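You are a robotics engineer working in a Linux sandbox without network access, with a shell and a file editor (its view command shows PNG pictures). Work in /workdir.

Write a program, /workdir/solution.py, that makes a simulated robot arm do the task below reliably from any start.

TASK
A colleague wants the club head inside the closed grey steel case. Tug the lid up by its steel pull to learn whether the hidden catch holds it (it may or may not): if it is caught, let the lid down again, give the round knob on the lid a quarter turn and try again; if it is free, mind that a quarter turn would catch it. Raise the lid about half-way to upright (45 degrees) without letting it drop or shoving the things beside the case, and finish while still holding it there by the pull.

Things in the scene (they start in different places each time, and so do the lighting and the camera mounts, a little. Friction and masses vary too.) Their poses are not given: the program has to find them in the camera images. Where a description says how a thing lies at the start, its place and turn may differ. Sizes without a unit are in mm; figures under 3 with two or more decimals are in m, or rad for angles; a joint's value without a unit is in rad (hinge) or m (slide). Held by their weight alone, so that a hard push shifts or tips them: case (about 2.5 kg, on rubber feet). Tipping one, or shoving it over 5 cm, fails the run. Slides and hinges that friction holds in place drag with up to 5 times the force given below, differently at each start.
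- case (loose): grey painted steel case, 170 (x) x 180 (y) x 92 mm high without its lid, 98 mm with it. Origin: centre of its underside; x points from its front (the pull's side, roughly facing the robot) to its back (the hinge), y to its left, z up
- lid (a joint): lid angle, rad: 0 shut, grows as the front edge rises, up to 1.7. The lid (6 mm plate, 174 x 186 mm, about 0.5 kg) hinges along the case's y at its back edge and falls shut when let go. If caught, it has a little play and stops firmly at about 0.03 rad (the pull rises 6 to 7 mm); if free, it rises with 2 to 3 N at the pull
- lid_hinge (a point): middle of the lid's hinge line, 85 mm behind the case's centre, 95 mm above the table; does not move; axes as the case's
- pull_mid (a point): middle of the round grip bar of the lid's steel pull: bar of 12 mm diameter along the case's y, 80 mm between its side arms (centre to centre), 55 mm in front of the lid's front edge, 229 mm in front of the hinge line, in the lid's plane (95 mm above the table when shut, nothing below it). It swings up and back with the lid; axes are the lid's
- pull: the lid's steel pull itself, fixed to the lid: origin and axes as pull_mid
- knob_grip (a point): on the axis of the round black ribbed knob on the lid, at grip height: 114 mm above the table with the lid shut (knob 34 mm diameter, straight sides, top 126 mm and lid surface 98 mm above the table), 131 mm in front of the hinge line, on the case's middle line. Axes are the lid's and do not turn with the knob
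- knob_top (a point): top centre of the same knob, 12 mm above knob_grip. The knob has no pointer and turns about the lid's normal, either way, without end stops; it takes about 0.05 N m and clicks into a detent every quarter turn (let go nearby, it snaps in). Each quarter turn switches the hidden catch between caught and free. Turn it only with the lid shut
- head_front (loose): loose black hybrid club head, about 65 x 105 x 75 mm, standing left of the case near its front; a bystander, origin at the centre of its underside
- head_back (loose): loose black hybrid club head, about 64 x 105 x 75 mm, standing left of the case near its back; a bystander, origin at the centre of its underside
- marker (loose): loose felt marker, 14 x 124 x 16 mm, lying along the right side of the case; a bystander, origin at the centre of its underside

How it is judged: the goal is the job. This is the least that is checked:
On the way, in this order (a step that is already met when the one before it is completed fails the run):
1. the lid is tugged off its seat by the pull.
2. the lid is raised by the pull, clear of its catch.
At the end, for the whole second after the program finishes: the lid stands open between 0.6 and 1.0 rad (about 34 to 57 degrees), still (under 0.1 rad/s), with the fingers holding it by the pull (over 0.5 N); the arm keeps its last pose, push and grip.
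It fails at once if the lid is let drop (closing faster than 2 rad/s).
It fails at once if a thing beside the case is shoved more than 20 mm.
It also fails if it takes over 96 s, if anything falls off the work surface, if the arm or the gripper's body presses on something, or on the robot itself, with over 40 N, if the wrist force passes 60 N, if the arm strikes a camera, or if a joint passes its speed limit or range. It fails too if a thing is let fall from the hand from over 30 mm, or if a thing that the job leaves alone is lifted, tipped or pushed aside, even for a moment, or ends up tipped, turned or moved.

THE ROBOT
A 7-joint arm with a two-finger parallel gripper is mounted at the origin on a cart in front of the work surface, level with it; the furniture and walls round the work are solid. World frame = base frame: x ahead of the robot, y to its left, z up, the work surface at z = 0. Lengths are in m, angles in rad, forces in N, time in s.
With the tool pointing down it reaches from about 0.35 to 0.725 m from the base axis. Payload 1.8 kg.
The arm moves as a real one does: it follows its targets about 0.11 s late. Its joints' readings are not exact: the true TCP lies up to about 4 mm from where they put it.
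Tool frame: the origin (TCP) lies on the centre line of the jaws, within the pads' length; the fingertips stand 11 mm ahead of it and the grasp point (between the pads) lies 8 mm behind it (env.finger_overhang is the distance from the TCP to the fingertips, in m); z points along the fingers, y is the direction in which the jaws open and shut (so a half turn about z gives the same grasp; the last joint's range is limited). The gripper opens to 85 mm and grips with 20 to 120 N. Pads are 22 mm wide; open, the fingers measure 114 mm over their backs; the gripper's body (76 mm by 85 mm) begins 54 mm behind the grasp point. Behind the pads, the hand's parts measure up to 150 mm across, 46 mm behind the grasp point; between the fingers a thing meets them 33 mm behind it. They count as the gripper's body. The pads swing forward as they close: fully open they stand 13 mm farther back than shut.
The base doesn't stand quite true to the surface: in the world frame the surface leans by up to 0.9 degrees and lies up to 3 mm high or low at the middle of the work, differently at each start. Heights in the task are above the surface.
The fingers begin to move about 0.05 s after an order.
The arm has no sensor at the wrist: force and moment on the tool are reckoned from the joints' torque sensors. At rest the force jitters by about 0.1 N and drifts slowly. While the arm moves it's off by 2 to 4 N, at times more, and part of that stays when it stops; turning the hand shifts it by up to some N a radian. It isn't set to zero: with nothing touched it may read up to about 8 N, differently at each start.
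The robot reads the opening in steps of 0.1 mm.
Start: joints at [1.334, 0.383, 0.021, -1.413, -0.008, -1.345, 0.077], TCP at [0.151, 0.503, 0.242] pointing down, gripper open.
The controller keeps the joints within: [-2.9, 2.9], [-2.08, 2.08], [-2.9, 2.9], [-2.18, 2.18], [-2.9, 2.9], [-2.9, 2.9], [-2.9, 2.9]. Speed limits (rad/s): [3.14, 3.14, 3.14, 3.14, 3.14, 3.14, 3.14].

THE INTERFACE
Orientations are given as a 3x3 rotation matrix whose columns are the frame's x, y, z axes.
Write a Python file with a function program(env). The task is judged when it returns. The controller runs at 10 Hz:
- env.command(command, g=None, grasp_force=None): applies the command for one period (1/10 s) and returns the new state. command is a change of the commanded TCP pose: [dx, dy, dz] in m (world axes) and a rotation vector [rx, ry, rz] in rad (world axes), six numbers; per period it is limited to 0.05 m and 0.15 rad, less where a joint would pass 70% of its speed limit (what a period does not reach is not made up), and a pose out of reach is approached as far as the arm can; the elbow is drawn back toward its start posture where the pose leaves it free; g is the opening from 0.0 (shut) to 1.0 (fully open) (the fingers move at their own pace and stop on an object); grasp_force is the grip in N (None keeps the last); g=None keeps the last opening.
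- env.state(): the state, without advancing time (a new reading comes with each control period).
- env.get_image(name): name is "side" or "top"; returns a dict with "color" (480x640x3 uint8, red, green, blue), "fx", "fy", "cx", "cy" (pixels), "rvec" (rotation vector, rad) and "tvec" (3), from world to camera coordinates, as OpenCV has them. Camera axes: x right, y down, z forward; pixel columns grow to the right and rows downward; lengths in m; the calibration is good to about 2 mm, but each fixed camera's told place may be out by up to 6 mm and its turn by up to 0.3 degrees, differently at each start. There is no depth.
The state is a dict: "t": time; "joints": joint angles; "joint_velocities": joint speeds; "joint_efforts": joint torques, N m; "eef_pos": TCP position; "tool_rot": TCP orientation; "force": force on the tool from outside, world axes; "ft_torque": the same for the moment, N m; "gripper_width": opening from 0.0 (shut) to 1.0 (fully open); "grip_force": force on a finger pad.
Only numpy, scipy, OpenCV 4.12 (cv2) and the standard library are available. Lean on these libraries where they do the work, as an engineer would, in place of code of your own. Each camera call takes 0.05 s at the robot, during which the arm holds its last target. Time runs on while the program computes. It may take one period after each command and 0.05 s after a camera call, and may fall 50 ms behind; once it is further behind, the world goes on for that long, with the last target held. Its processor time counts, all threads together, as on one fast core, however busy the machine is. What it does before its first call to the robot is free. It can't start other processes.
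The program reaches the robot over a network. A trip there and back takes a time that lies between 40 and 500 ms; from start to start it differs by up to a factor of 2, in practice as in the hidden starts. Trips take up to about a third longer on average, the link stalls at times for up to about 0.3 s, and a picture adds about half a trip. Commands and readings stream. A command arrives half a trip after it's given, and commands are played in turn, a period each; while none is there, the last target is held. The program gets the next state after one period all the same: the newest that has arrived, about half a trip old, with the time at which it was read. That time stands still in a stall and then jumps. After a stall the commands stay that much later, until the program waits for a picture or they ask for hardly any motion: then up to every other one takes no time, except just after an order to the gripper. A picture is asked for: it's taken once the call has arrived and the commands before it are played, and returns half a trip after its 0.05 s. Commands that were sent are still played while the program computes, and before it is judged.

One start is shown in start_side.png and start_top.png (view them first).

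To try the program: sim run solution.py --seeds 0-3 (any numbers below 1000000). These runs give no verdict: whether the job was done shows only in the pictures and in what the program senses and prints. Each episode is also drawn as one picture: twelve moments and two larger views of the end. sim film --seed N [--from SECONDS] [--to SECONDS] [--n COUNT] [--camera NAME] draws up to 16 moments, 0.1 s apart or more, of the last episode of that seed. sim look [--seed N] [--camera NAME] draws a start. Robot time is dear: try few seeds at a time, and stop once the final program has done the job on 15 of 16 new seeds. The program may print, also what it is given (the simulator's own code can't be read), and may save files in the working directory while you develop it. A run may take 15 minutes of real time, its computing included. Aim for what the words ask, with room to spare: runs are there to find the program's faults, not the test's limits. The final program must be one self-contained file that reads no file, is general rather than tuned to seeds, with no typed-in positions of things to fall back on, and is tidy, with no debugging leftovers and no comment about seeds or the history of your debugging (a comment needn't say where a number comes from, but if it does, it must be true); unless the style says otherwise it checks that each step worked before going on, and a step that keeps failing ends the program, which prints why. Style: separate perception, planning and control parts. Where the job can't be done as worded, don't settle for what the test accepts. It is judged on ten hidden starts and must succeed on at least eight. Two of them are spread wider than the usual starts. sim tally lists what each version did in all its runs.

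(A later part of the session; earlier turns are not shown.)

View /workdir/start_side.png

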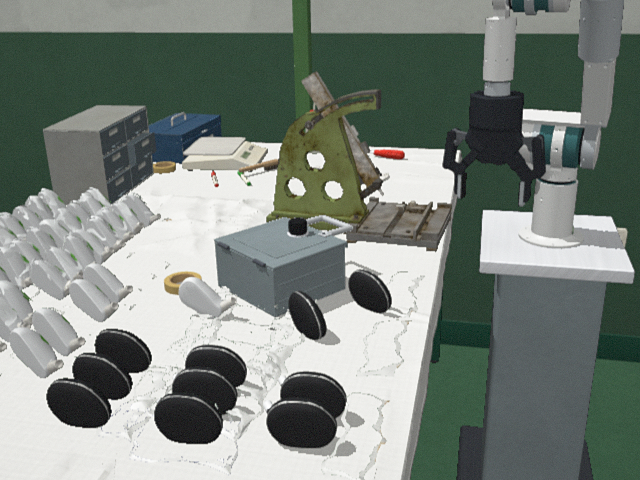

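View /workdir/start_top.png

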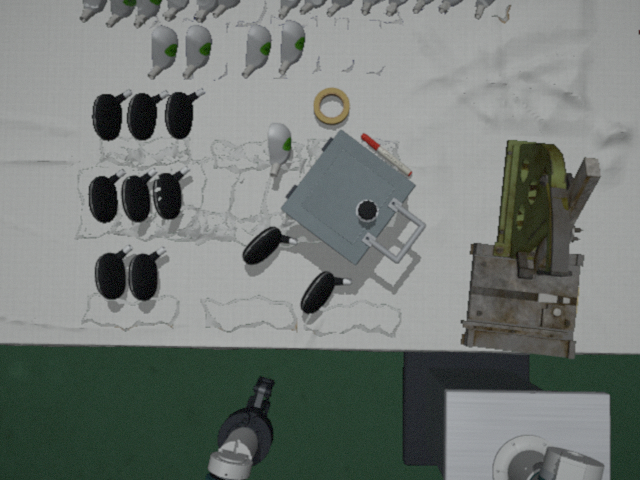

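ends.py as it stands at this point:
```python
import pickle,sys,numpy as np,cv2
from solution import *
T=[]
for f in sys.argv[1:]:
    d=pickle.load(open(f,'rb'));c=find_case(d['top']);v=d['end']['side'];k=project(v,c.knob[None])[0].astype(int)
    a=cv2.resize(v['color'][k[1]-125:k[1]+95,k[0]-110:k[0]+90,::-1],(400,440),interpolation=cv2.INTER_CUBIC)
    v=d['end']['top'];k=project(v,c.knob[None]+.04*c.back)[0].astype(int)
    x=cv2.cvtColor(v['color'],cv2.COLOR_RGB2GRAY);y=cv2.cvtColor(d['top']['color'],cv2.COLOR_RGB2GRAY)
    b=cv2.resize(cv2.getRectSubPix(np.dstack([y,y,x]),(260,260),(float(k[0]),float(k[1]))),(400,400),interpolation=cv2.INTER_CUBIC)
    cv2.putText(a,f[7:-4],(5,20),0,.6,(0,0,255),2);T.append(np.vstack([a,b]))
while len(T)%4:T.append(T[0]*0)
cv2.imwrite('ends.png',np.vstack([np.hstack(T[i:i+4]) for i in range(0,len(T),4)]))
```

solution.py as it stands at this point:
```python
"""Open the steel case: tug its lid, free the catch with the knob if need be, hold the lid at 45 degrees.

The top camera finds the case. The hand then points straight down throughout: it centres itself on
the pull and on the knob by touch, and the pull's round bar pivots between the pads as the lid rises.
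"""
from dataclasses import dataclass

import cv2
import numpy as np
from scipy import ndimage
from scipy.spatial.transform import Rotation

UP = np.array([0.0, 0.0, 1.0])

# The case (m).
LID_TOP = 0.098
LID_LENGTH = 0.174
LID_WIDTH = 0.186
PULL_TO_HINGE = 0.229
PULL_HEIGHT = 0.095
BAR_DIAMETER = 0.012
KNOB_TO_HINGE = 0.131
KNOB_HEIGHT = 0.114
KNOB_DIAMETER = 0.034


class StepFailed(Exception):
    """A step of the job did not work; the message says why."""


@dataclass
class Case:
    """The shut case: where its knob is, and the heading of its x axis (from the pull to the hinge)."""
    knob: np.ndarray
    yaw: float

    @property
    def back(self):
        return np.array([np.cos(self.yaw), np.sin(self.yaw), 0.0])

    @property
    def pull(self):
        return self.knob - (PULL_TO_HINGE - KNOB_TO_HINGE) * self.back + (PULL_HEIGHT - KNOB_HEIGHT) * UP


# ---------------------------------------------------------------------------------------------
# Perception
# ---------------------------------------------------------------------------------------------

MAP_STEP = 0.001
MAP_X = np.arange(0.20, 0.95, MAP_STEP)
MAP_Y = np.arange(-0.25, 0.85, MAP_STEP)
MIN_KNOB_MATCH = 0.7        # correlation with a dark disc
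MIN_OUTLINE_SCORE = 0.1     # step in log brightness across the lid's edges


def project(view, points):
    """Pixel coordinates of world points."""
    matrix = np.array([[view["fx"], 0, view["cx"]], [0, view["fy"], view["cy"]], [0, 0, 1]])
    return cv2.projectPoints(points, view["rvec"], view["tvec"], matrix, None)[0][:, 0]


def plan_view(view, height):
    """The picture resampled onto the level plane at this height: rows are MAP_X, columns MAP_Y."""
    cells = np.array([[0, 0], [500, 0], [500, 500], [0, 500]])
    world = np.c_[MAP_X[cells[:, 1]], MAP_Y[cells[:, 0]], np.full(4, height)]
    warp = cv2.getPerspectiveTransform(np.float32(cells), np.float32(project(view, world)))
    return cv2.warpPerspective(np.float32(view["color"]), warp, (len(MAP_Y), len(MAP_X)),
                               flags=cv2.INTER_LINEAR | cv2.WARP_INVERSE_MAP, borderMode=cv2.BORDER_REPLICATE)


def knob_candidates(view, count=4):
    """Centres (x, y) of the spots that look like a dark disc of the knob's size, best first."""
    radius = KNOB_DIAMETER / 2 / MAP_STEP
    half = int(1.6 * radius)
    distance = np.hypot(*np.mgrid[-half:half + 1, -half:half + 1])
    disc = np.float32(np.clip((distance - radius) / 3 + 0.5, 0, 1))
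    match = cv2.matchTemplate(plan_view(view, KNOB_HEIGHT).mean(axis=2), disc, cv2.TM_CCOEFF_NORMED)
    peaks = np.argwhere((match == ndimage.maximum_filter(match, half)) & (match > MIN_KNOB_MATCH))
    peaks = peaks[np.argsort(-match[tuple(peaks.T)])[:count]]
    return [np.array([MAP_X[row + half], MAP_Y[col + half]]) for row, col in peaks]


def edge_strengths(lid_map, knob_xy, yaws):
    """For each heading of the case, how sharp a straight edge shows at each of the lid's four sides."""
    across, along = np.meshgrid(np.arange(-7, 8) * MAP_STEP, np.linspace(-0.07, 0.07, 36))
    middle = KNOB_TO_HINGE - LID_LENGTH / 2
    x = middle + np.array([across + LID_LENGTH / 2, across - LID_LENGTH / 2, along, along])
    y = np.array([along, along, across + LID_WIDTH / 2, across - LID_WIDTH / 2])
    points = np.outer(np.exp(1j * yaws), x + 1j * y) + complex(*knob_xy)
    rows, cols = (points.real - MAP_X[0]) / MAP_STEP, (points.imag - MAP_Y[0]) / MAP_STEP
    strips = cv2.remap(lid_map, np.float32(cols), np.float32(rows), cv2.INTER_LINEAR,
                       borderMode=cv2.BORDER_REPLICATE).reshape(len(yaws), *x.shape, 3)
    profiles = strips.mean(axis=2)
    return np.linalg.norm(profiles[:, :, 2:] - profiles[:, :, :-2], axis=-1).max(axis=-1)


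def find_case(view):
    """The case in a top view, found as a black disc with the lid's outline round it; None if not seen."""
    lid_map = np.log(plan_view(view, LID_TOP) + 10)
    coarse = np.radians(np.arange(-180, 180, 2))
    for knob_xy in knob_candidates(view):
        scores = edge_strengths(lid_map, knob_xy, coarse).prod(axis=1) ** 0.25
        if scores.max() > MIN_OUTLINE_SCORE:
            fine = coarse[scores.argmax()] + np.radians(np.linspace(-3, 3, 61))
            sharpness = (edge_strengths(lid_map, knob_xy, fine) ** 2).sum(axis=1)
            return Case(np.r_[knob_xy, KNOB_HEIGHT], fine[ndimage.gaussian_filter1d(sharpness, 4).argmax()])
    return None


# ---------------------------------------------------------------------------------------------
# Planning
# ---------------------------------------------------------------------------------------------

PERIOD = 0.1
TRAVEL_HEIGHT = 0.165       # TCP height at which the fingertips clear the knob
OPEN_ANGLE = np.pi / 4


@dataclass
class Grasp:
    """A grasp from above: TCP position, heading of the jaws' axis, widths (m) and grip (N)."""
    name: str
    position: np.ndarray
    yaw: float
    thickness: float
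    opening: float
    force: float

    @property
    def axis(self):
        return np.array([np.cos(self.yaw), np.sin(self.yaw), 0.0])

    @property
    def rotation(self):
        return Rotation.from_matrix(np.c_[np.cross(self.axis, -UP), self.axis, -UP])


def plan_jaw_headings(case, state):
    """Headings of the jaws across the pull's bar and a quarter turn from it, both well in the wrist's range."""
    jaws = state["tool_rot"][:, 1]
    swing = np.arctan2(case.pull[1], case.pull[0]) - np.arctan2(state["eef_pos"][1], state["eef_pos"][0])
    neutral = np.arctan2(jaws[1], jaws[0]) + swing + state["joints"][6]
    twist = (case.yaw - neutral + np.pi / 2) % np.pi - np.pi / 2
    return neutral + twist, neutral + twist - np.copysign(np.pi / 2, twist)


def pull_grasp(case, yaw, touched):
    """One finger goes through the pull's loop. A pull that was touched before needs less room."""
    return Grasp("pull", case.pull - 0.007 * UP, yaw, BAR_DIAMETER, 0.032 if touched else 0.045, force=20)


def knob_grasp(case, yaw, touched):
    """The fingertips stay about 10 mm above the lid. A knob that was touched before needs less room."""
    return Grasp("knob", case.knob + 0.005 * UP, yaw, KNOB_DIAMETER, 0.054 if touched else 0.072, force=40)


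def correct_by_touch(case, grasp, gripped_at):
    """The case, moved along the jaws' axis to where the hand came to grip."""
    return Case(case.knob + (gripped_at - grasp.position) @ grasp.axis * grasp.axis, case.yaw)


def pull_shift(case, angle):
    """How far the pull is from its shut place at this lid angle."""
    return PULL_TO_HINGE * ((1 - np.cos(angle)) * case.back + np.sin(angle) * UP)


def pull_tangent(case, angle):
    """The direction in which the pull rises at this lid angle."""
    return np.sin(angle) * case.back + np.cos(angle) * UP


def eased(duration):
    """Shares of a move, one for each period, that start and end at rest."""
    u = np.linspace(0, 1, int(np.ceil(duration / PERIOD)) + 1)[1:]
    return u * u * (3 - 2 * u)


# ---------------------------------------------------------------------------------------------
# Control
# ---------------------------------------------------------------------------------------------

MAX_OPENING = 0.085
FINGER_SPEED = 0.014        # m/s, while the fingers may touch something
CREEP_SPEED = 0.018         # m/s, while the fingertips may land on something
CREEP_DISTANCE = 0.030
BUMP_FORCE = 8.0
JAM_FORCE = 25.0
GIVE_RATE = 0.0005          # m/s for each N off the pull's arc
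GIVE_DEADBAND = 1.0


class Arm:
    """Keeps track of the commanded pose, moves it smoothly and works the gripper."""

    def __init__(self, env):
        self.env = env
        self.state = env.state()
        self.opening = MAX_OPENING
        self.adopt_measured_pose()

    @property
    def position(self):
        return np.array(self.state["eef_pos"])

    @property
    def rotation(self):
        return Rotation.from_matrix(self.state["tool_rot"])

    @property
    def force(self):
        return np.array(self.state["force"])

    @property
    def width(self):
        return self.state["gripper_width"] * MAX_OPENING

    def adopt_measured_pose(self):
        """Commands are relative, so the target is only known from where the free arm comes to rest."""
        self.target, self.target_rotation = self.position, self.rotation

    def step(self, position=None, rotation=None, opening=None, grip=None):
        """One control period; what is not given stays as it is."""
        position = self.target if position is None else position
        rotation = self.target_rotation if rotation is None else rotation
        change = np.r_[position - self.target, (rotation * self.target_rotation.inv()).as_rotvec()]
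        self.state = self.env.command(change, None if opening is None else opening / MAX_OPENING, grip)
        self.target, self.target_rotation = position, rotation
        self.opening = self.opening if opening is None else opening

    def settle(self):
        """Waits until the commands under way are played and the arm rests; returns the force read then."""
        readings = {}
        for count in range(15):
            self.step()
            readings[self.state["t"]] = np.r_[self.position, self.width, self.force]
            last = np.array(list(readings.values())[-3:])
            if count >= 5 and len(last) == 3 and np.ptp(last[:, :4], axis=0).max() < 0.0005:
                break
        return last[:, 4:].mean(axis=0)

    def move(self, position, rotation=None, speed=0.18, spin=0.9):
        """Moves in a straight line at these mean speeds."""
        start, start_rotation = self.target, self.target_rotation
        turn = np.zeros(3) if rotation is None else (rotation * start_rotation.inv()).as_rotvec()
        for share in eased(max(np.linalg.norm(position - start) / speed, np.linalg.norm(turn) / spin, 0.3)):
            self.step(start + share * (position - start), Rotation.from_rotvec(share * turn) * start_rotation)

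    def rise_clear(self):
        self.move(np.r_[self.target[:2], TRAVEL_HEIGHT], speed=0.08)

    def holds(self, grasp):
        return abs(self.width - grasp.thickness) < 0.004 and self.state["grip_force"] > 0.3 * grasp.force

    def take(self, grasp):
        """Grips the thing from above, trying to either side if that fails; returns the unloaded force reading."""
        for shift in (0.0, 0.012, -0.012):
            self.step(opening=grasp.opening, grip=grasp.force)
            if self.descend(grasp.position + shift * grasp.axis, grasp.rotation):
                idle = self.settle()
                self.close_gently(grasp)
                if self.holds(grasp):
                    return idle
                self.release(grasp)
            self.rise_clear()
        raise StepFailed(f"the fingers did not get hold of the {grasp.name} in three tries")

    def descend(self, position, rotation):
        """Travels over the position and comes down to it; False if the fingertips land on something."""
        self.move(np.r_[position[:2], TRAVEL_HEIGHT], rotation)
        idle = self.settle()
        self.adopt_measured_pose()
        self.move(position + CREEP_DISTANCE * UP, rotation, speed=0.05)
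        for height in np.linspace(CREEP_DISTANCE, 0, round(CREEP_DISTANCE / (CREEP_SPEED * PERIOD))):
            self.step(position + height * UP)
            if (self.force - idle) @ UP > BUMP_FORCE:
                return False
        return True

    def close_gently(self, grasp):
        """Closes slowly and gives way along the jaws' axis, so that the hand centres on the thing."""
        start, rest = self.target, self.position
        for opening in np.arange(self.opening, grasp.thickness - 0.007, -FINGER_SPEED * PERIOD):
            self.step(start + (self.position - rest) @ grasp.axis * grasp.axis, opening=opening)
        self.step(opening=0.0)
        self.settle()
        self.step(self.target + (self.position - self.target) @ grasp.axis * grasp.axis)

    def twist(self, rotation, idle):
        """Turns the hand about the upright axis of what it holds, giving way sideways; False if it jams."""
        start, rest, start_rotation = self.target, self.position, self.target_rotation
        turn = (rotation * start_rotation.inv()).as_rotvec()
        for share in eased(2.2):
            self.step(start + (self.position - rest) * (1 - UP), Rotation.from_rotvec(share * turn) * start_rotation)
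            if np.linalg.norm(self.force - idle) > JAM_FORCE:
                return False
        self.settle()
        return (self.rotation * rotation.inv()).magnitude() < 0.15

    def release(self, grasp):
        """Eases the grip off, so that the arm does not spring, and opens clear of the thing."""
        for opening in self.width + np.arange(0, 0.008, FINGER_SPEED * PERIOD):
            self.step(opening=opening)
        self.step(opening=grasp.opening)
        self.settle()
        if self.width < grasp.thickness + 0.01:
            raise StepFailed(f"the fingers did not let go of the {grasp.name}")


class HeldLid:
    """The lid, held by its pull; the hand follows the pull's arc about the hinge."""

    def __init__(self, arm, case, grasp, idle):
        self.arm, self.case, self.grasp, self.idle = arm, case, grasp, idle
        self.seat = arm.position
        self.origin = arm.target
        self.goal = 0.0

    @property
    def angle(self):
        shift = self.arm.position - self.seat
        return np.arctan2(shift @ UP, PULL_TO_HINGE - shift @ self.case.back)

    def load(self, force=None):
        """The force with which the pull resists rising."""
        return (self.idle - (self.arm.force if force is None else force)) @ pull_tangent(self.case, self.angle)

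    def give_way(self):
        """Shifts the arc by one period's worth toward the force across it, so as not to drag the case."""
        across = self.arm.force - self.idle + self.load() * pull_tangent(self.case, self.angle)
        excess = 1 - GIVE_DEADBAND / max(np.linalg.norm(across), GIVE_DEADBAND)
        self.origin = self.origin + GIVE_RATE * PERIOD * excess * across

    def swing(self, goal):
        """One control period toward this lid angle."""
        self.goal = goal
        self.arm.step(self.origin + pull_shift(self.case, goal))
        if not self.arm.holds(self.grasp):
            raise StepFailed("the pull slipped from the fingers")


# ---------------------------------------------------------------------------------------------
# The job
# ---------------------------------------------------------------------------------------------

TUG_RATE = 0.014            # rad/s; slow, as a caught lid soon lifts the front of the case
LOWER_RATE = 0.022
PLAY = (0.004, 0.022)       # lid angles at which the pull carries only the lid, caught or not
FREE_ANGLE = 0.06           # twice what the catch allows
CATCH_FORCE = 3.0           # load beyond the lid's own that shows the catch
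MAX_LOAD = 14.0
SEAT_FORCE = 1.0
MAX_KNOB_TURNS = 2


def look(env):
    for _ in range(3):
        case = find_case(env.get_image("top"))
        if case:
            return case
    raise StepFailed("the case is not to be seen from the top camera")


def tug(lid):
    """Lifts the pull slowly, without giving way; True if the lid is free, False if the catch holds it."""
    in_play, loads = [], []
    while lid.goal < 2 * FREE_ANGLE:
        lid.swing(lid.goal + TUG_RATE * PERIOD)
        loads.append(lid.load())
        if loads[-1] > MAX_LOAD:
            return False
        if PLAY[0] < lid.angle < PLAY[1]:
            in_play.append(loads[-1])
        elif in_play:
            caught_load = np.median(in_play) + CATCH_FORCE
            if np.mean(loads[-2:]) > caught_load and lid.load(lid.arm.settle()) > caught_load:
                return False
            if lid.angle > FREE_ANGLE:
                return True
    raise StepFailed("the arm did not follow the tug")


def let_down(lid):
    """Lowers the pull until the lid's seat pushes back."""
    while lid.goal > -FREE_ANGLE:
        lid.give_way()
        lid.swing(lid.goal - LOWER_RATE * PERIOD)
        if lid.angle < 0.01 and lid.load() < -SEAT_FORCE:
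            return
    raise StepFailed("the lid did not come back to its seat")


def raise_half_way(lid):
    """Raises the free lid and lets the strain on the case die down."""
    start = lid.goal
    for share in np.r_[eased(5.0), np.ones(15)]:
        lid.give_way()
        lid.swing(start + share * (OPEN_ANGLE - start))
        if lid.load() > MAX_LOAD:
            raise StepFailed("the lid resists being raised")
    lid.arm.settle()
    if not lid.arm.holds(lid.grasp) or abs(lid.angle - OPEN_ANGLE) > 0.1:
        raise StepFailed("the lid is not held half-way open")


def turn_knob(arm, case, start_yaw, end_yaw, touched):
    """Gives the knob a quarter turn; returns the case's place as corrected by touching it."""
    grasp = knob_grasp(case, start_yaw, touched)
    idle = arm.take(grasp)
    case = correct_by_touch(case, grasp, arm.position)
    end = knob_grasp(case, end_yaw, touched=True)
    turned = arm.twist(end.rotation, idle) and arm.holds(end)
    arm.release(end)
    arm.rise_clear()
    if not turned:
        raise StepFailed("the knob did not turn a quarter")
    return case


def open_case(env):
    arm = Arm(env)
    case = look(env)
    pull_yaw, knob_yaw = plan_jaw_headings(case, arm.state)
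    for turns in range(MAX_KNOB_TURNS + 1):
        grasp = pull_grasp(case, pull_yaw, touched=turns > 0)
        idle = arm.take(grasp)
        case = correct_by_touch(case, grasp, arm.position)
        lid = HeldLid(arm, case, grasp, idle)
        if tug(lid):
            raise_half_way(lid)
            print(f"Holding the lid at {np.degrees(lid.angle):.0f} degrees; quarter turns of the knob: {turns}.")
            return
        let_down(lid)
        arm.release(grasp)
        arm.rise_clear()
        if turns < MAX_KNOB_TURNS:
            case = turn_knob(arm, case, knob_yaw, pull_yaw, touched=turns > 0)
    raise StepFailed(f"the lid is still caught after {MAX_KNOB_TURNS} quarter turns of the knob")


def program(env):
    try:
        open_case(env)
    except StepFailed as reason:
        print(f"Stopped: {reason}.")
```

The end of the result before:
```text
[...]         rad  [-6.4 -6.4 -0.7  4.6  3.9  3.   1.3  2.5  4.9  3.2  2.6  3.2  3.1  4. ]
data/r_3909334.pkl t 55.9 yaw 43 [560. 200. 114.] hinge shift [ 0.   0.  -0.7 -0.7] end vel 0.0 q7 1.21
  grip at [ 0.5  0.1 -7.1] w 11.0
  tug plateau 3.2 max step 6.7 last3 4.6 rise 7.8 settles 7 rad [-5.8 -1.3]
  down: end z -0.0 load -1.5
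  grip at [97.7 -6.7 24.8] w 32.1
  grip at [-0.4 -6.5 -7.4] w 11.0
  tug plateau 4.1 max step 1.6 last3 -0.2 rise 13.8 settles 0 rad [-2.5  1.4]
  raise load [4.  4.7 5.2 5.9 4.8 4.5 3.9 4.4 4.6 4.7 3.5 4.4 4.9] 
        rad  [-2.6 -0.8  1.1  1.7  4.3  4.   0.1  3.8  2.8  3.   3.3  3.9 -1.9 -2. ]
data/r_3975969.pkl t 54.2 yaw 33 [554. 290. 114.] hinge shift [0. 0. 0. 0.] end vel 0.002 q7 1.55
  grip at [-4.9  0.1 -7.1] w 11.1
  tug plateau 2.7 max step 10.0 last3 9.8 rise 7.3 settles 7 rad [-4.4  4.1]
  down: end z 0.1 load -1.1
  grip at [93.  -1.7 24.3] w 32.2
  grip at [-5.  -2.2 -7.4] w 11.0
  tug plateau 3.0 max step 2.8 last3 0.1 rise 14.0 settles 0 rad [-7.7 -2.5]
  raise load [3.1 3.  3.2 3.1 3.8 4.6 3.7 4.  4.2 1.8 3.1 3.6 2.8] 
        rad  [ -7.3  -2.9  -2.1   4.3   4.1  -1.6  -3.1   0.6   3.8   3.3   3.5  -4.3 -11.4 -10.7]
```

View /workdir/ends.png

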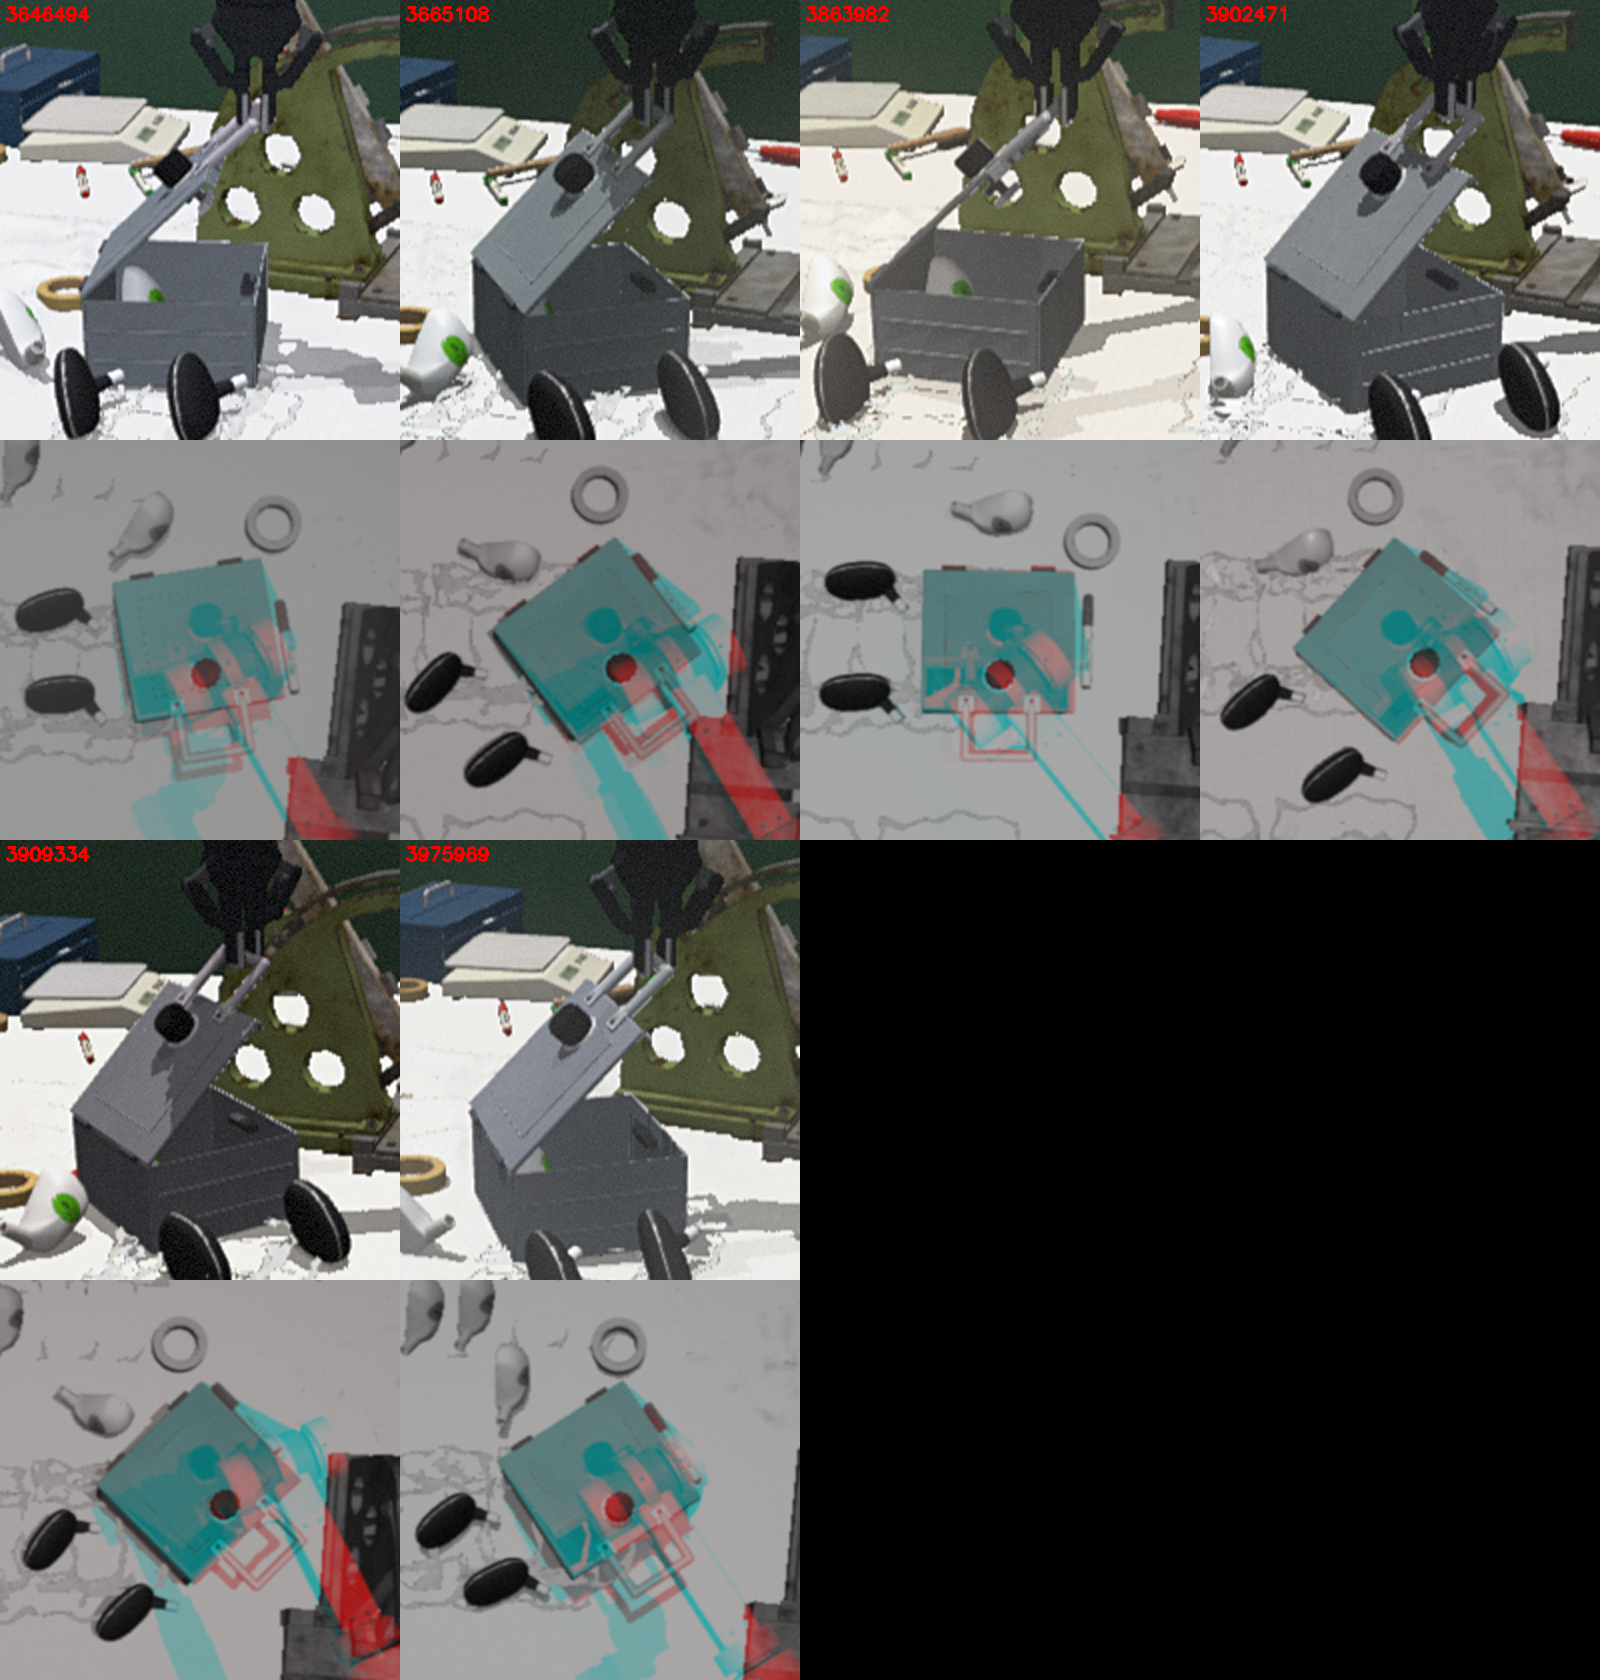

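```bash
cd /workdir; sed -i 's/^CATCH_FORCE = 3.0 /CATCH_FORCE = 3.6 /' solution.py; mkdir -p looks; for s in $(seq 100 139); do p=$(sim look --seed $s --camera top | sed 's/picture: //'); cp $p looks/$s.png; done
python3 - <<'E'
import pickle,glob,cv2,numpy as np, solution as S
from solution import *
v=pickle.load(open('data/g_3881180.pkl','rb'))['top'];T=[]
for f in sorted(glob.glob('looks/*.png')):
    im=cv2.imread(f);v['color']=im[...,::-1].copy();c=find_case(v)
    if c is None: print(f,'NONE');continue
    lm=np.log(plan_view(v,LID_TOP)+10);co=np.radians(np.arange(-180,180,2));sc=edge_strengths(lm,c.knob[:2],co).prod(1)**.25
    sec=sc[np.abs(np.angle(np.exp(1j*(co-c.yaw))))>.3].max()
    n=[]
    for th in(.7,.8,.85,.9): S.MIN_KNOB_MATCH=th;n.append(len(knob_candidates(v)))
    S.MIN_KNOB_MATCH=.7
    print(f,c.pull.round(3),'%.0f score %.2f second %.2f'%(np.degrees(c.yaw),sc.max(),sec),n)
    l=np.cross(UP,c.back);P=lambda p:np.int32(project(v,np.array(p)).round())
    cv2.polylines(im,[P([c.knob+a*c.back+b*l-.016*UP for a,b in((.131,.093),(.131,-.093),(-.043,-.093),(-.043,.093))])],True,(0,0,255))
    cv2.polylines(im,[P([c.pull+.04*l,c.pull-.04*l])],True,(0,0,255));T.append(im[80:330,260:510])
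cv2.imwrite('m_t.png',np.vstack([np.hstack(T[i:i+8]) for i in range(0,40,8)]))
E
```

View /workdir/m_t.png

```text
looks/100.png [0.402 0.184 0.095] 52 score 0.25 second 0.05 [1, 1, 1, 1]
looks/101.png [0.366 0.277 0.095] -3 score 0.34 second 0.09 [1, 1, 1, 1]
looks/102.png [0.421 0.272 0.095] -7 score 0.22 second 0.07 [3, 1, 1, 1]
looks/103.png [0.381 0.199 0.095] 19 score 0.30 second 0.08 [1, 1, 1, 1]
looks/104.png [0.354 0.282 0.095] -1 score 0.22 second 0.07 [1, 1, 1, 1]
looks/105.png [0.326 0.24  0.095] 12 score 0.30 second 0.08 [1, 1, 1, 1]
looks/106.png [0.414 0.233 0.095] 19 score 0.34 second 0.09 [2, 1, 1, 0]
looks/107.png [0.317 0.239 0.095] 18 score 0.26 second 0.08 [1, 1, 1, 1]
looks/108.png [0.378 0.251 0.095] 11 score 0.29 second 0.07 [1, 1, 1, 1]
looks/109.png [0.331 0.255 0.095] 28 score 0.29 second 0.09 [2, 1, 1, 1]
looks/110.png [0.347 0.309 0.095] 40 score 0.22 second 0.09 [4, 1, 1, 0]
looks/111.png [0.295 0.262 0.095] 29 score 0.22 second 0.10 [2, 1, 1, 1]
looks/112.png [0.348 0.287 0.095] 35 score 0.21 second 0.07 [2, 1, 1, 1]
looks/113.png [0.444 0.148 0.095] 45 score 0.25 second 0.06 [1, 1, 1, 1]
looks/114.png [0.414 0.186 0.095] 60 score 0.27 second 0.05 [1, 1, 1, 1]
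looks/115.png [0.42  0.249 0.095] 13 score 0.30 second 0.07 [1, 1, 1, 1]
looks/116.png [0.391 0.191 0.095] 40 score 0.20 second 0.05 [1, 1, 1, 1]
looks/117.png [0.326 0.255 0.095] 60 score 0.21 second 0.08 [1, 1, 1, 0]
looks/118.png [0.404 0.214 0.095] 30 score 0.28 second 0.07 [1, 1, 1, 1]
looks/119.png [0.375 0.297 0.095] 32 score 0.28 second 0.09 [2, 1, 1, 1]
looks/120.png [0.433 0.284 0.095] -8 score 0.33 second 0.07 [1, 1, 1, 1]
looks/121.png [0.383 0.22  0.095] 36 score 0.28 second 0.07 [1, 1, 1, 0]
looks/122.png [0.407 0.24  0.095] 4 score 0.26 second 0.06 [1, 1, 1, 1]
looks/123.png [0.313 0.307 0.095] -4 score 0.16 second 0.08 [3, 1, 1, 1]
looks/124.png [0.354 0.183 0.095] 42 score 0.35 second 0.06 [1, 1, 1, 1]
looks/125.png [0.458 0.14  0.095] 35 score 0.21 second 0.05 [1, 1, 1, 1]
looks/126.png [0.408 0.224 0.095] 38 score 0.24 second 0.06 [1, 1, 1, 1]
looks/127.png [0.402 0.238 0.095] 24 score 0.28 second 0.05 [1, 1, 1, 1]
looks/128.png [0.371 0.238 0.095] 15 score 0.25 second 0.09 [1, 1, 1, 1]
looks/129.png [0.331 0.322 0.095] 19 score 0.22 second 0.07 [1, 1, 1, 1]
looks/130.png [0.374 0.268 0.095] 12 score 0.30 second 0.09 [1, 1, 1, 1]
looks/131.png [0.375 0.19  0.095] 16 score 0.32 second 0.10 [1, 1, 1, 1]
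looks/132.png [0.328 0.314 0.095] 16 score 0.22 second 0.07 [2, 1, 0, 0]
looks/133.png [0.442 0.239 0.095] 4 score 0.28 second 0.05 [2, 1, 1, 1]
looks/134.png [0.435 0.176 0.095] 48 score 0.25 second 0.07 [2, 1, 1, 1]
looks/135.png [0.44  0.239 0.095] 22 score 0.23 second 0.11 [2, 1, 1, 0]
looks/136.png [0.384 0.181 0.095] 31 score 0.31 second 0.07 [1, 1, 1, 1]
looks/137.png [0.335 0.334 0.095] 21 score 0.19 second 0.07 [1, 1, 1, 1]
looks/138.png [0.351 0.23  0.095] 39 score 0.22 second 0.07 [2, 1, 1, 1]
looks/139.png [0.327 0.193 0.095] 25 score 0.32 second 0.06 [2, 1, 1, 1]
```

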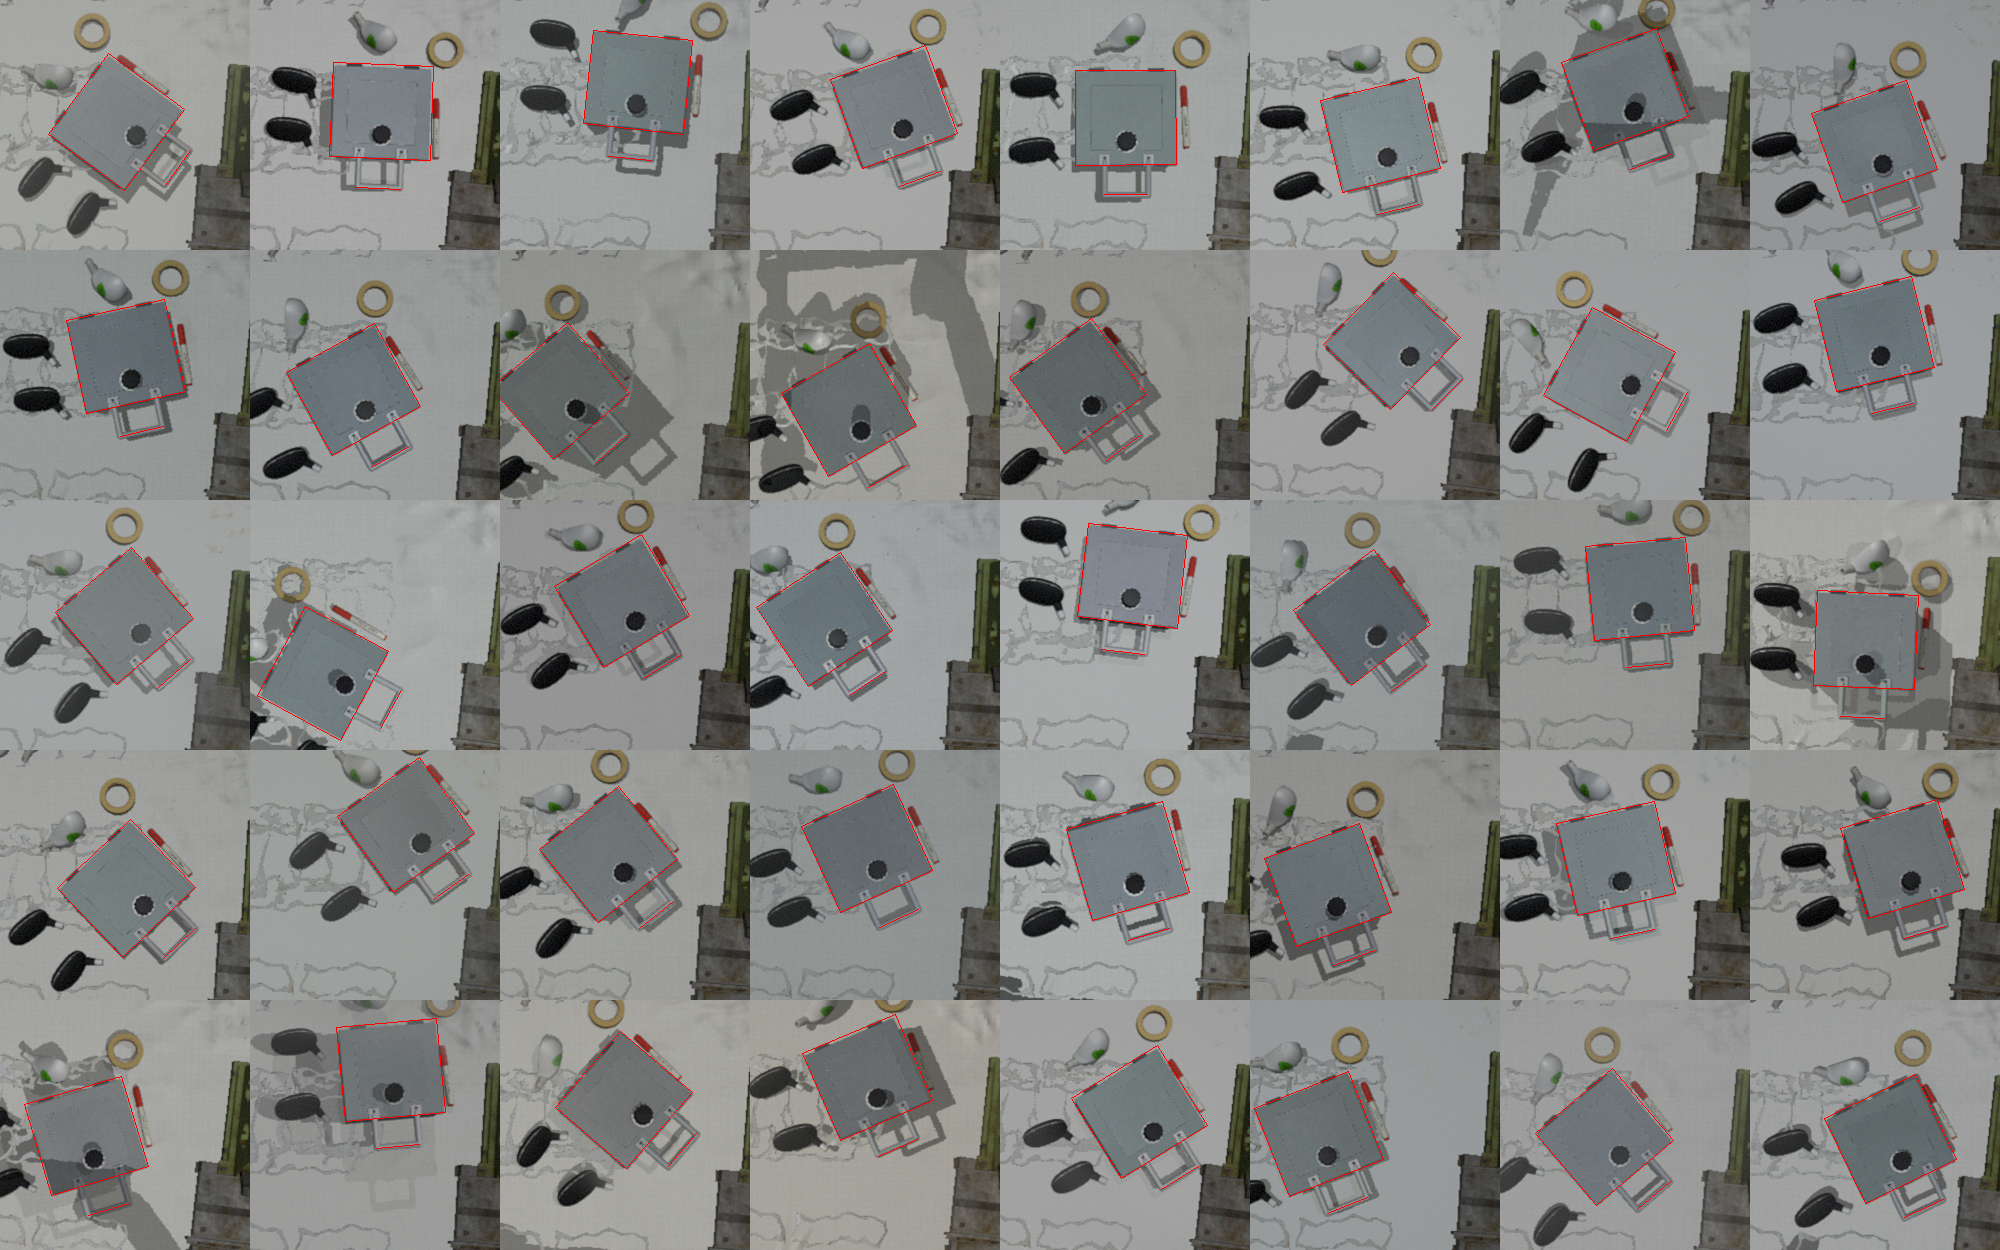

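```bash
cd /workdir; rm data/r_*; cat solution.py dev_tail.py > dev.py; sim run dev.py --seeds 139,125 | grep -v drawn
cat solution.py > dev2.py; cat >> dev2.py <<'E'
_look=look
def look(env):
    c=_look(env); c.knob=c.knob+0.021*c.back; return c
E
cat dev_tail.py >> dev2.py; sim run dev2.py --seeds 4 | grep -v drawn; python3 st.py data/r_*; python3 ends.py data/r_*; python3 - <<'E'
import pickle,glob,numpy as np
for f in glob.glob('data/r_*'):
    L=pickle.load(open(f,'rb'))['log'];print(f,np.abs([l['joints'] for l in L]).max(0).round(2))
E
```

View /workdir/ends.png

```text
seed 139: ran (57.77 s)
  peaks (forces smoothed over 0.04 s; joint_speed as a share of its limit): {'wrist_N': 14.11, 'joint_speed': 0.61}
  printed:
    Holding the lid at 45 degrees; quarter turns of the knob: 1.
    key 3704197 Case(knob=array([0.466, 0.233, 0.114]), yaw=np.float64(0.47472955654245763))
seed 125: ran (26.89 s)
  peaks (forces smoothed over 0.04 s; joint_speed as a share of its limit): {'wrist_N': 9.15, 'joint_speed': 0.18}
  printed:
    Holding the lid at 45 degrees; quarter turns of the knob: 0.
    key 3893118 Case(knob=array([0.548, 0.212, 0.114]), yaw=np.float64(0.6457718232379019))
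2 run
seed 4: ran (29.44 s)
  peaks (forces smoothed over 0.04 s; joint_speed as a share of its limit): {'wrist_N': 39.48, 'joint_speed': 0.26}
  printed:
    Holding the lid at 45 degrees; quarter turns of the knob: 0.
    key 3905562 Case(knob=array([0.412, 0.365, 0.114]), yaw=np.float64(0.9930923443847736))
1 run
data/r_3704197.pkl t 55.4 yaw 27 [466. 233. 114.] hinge shift [-1.3 -0.4 -1.3 -0.4] end vel 0.0 q7 1.54
  grip at [ 0.6 -0.1 -6.2] w 11.1
  tug plateau 3.3 max step 9.4 last3 9.4 rise 6.0 settles 6 rad [-7.2 -1.8]
  down: end z -0.5 load -3.7
  grip at [99.1  4.  24.5] w 32.3
  grip at [-1.  4. -8.] w 11.1
  tug plateau 5.0 max step 2.9 last3 2.7 rise 13.8 settles 0 rad [-4.   2.6]
  raise load [7.4 7.1 5.2 8.3 6.9 6.2 5.9 4.6 3.6 6.3 5.4 4.7 6.6] 
        rad  [-3.  -2.  -2.8  1.2  2.9  1.6 -0.4  2.6  2.1  0.9  1.5  2.   2.5  2.6]
data/r_3893118.pkl t 24.6 yaw 37 [548. 212. 114.] hinge shift [-0.8  0.6 -0.8  0.6] end vel 0.0 q7 1.37
  grip at [ 5.   0.5 -6.8] w 11.0
  tug plateau 2.8 max step 1.1 last3 1.0 rise 14.0 settles 0 rad [-8.1 -1.7]
  raise load [4.7 2.8 1.9 2.9 4.5 4.3 3.4 2.1 2.1 2.  3.8 2.7 1.8] 
        rad  [-7.7 -5.4  1.8  4.   4.2  4.2  2.4  3.6  3.4  5.9  2.8 -3.6 -5.7 -6.3]
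data/r_3905562.pkl t 27.3 yaw 57 [412. 365. 114.] hinge shift [0. 0. 0. 0.] end vel 0.0 q7 1.36
  grip at [ 1.9 -0.1 -7.1] w 11.1
  tug plateau 3.1 max step 1.8 last3 1.5 rise 14.0 settles 0 rad [-1.8  2.1]
  raise load [5.1 4.2 5.4 4.4 4.9 5.1 4.1 4.5 4.6 4.8 4.9 3.5 4.7] 
        rad  [-0.2 -2.   0.   1.6  1.9  2.5  0.9  3.7  2.7 -4.3 -4.4  0.5  4.   4.5]
data/r_3704197.pkl [1.34 0.5  0.25 1.95 0.12 1.34 1.54]
data/r_3893118.pkl [1.33 0.49 0.41 1.73 0.18 1.41 1.37]
data/r_3905562.pkl [1.34 0.43 0.35 1.84 0.15 1.37 1.36]
```

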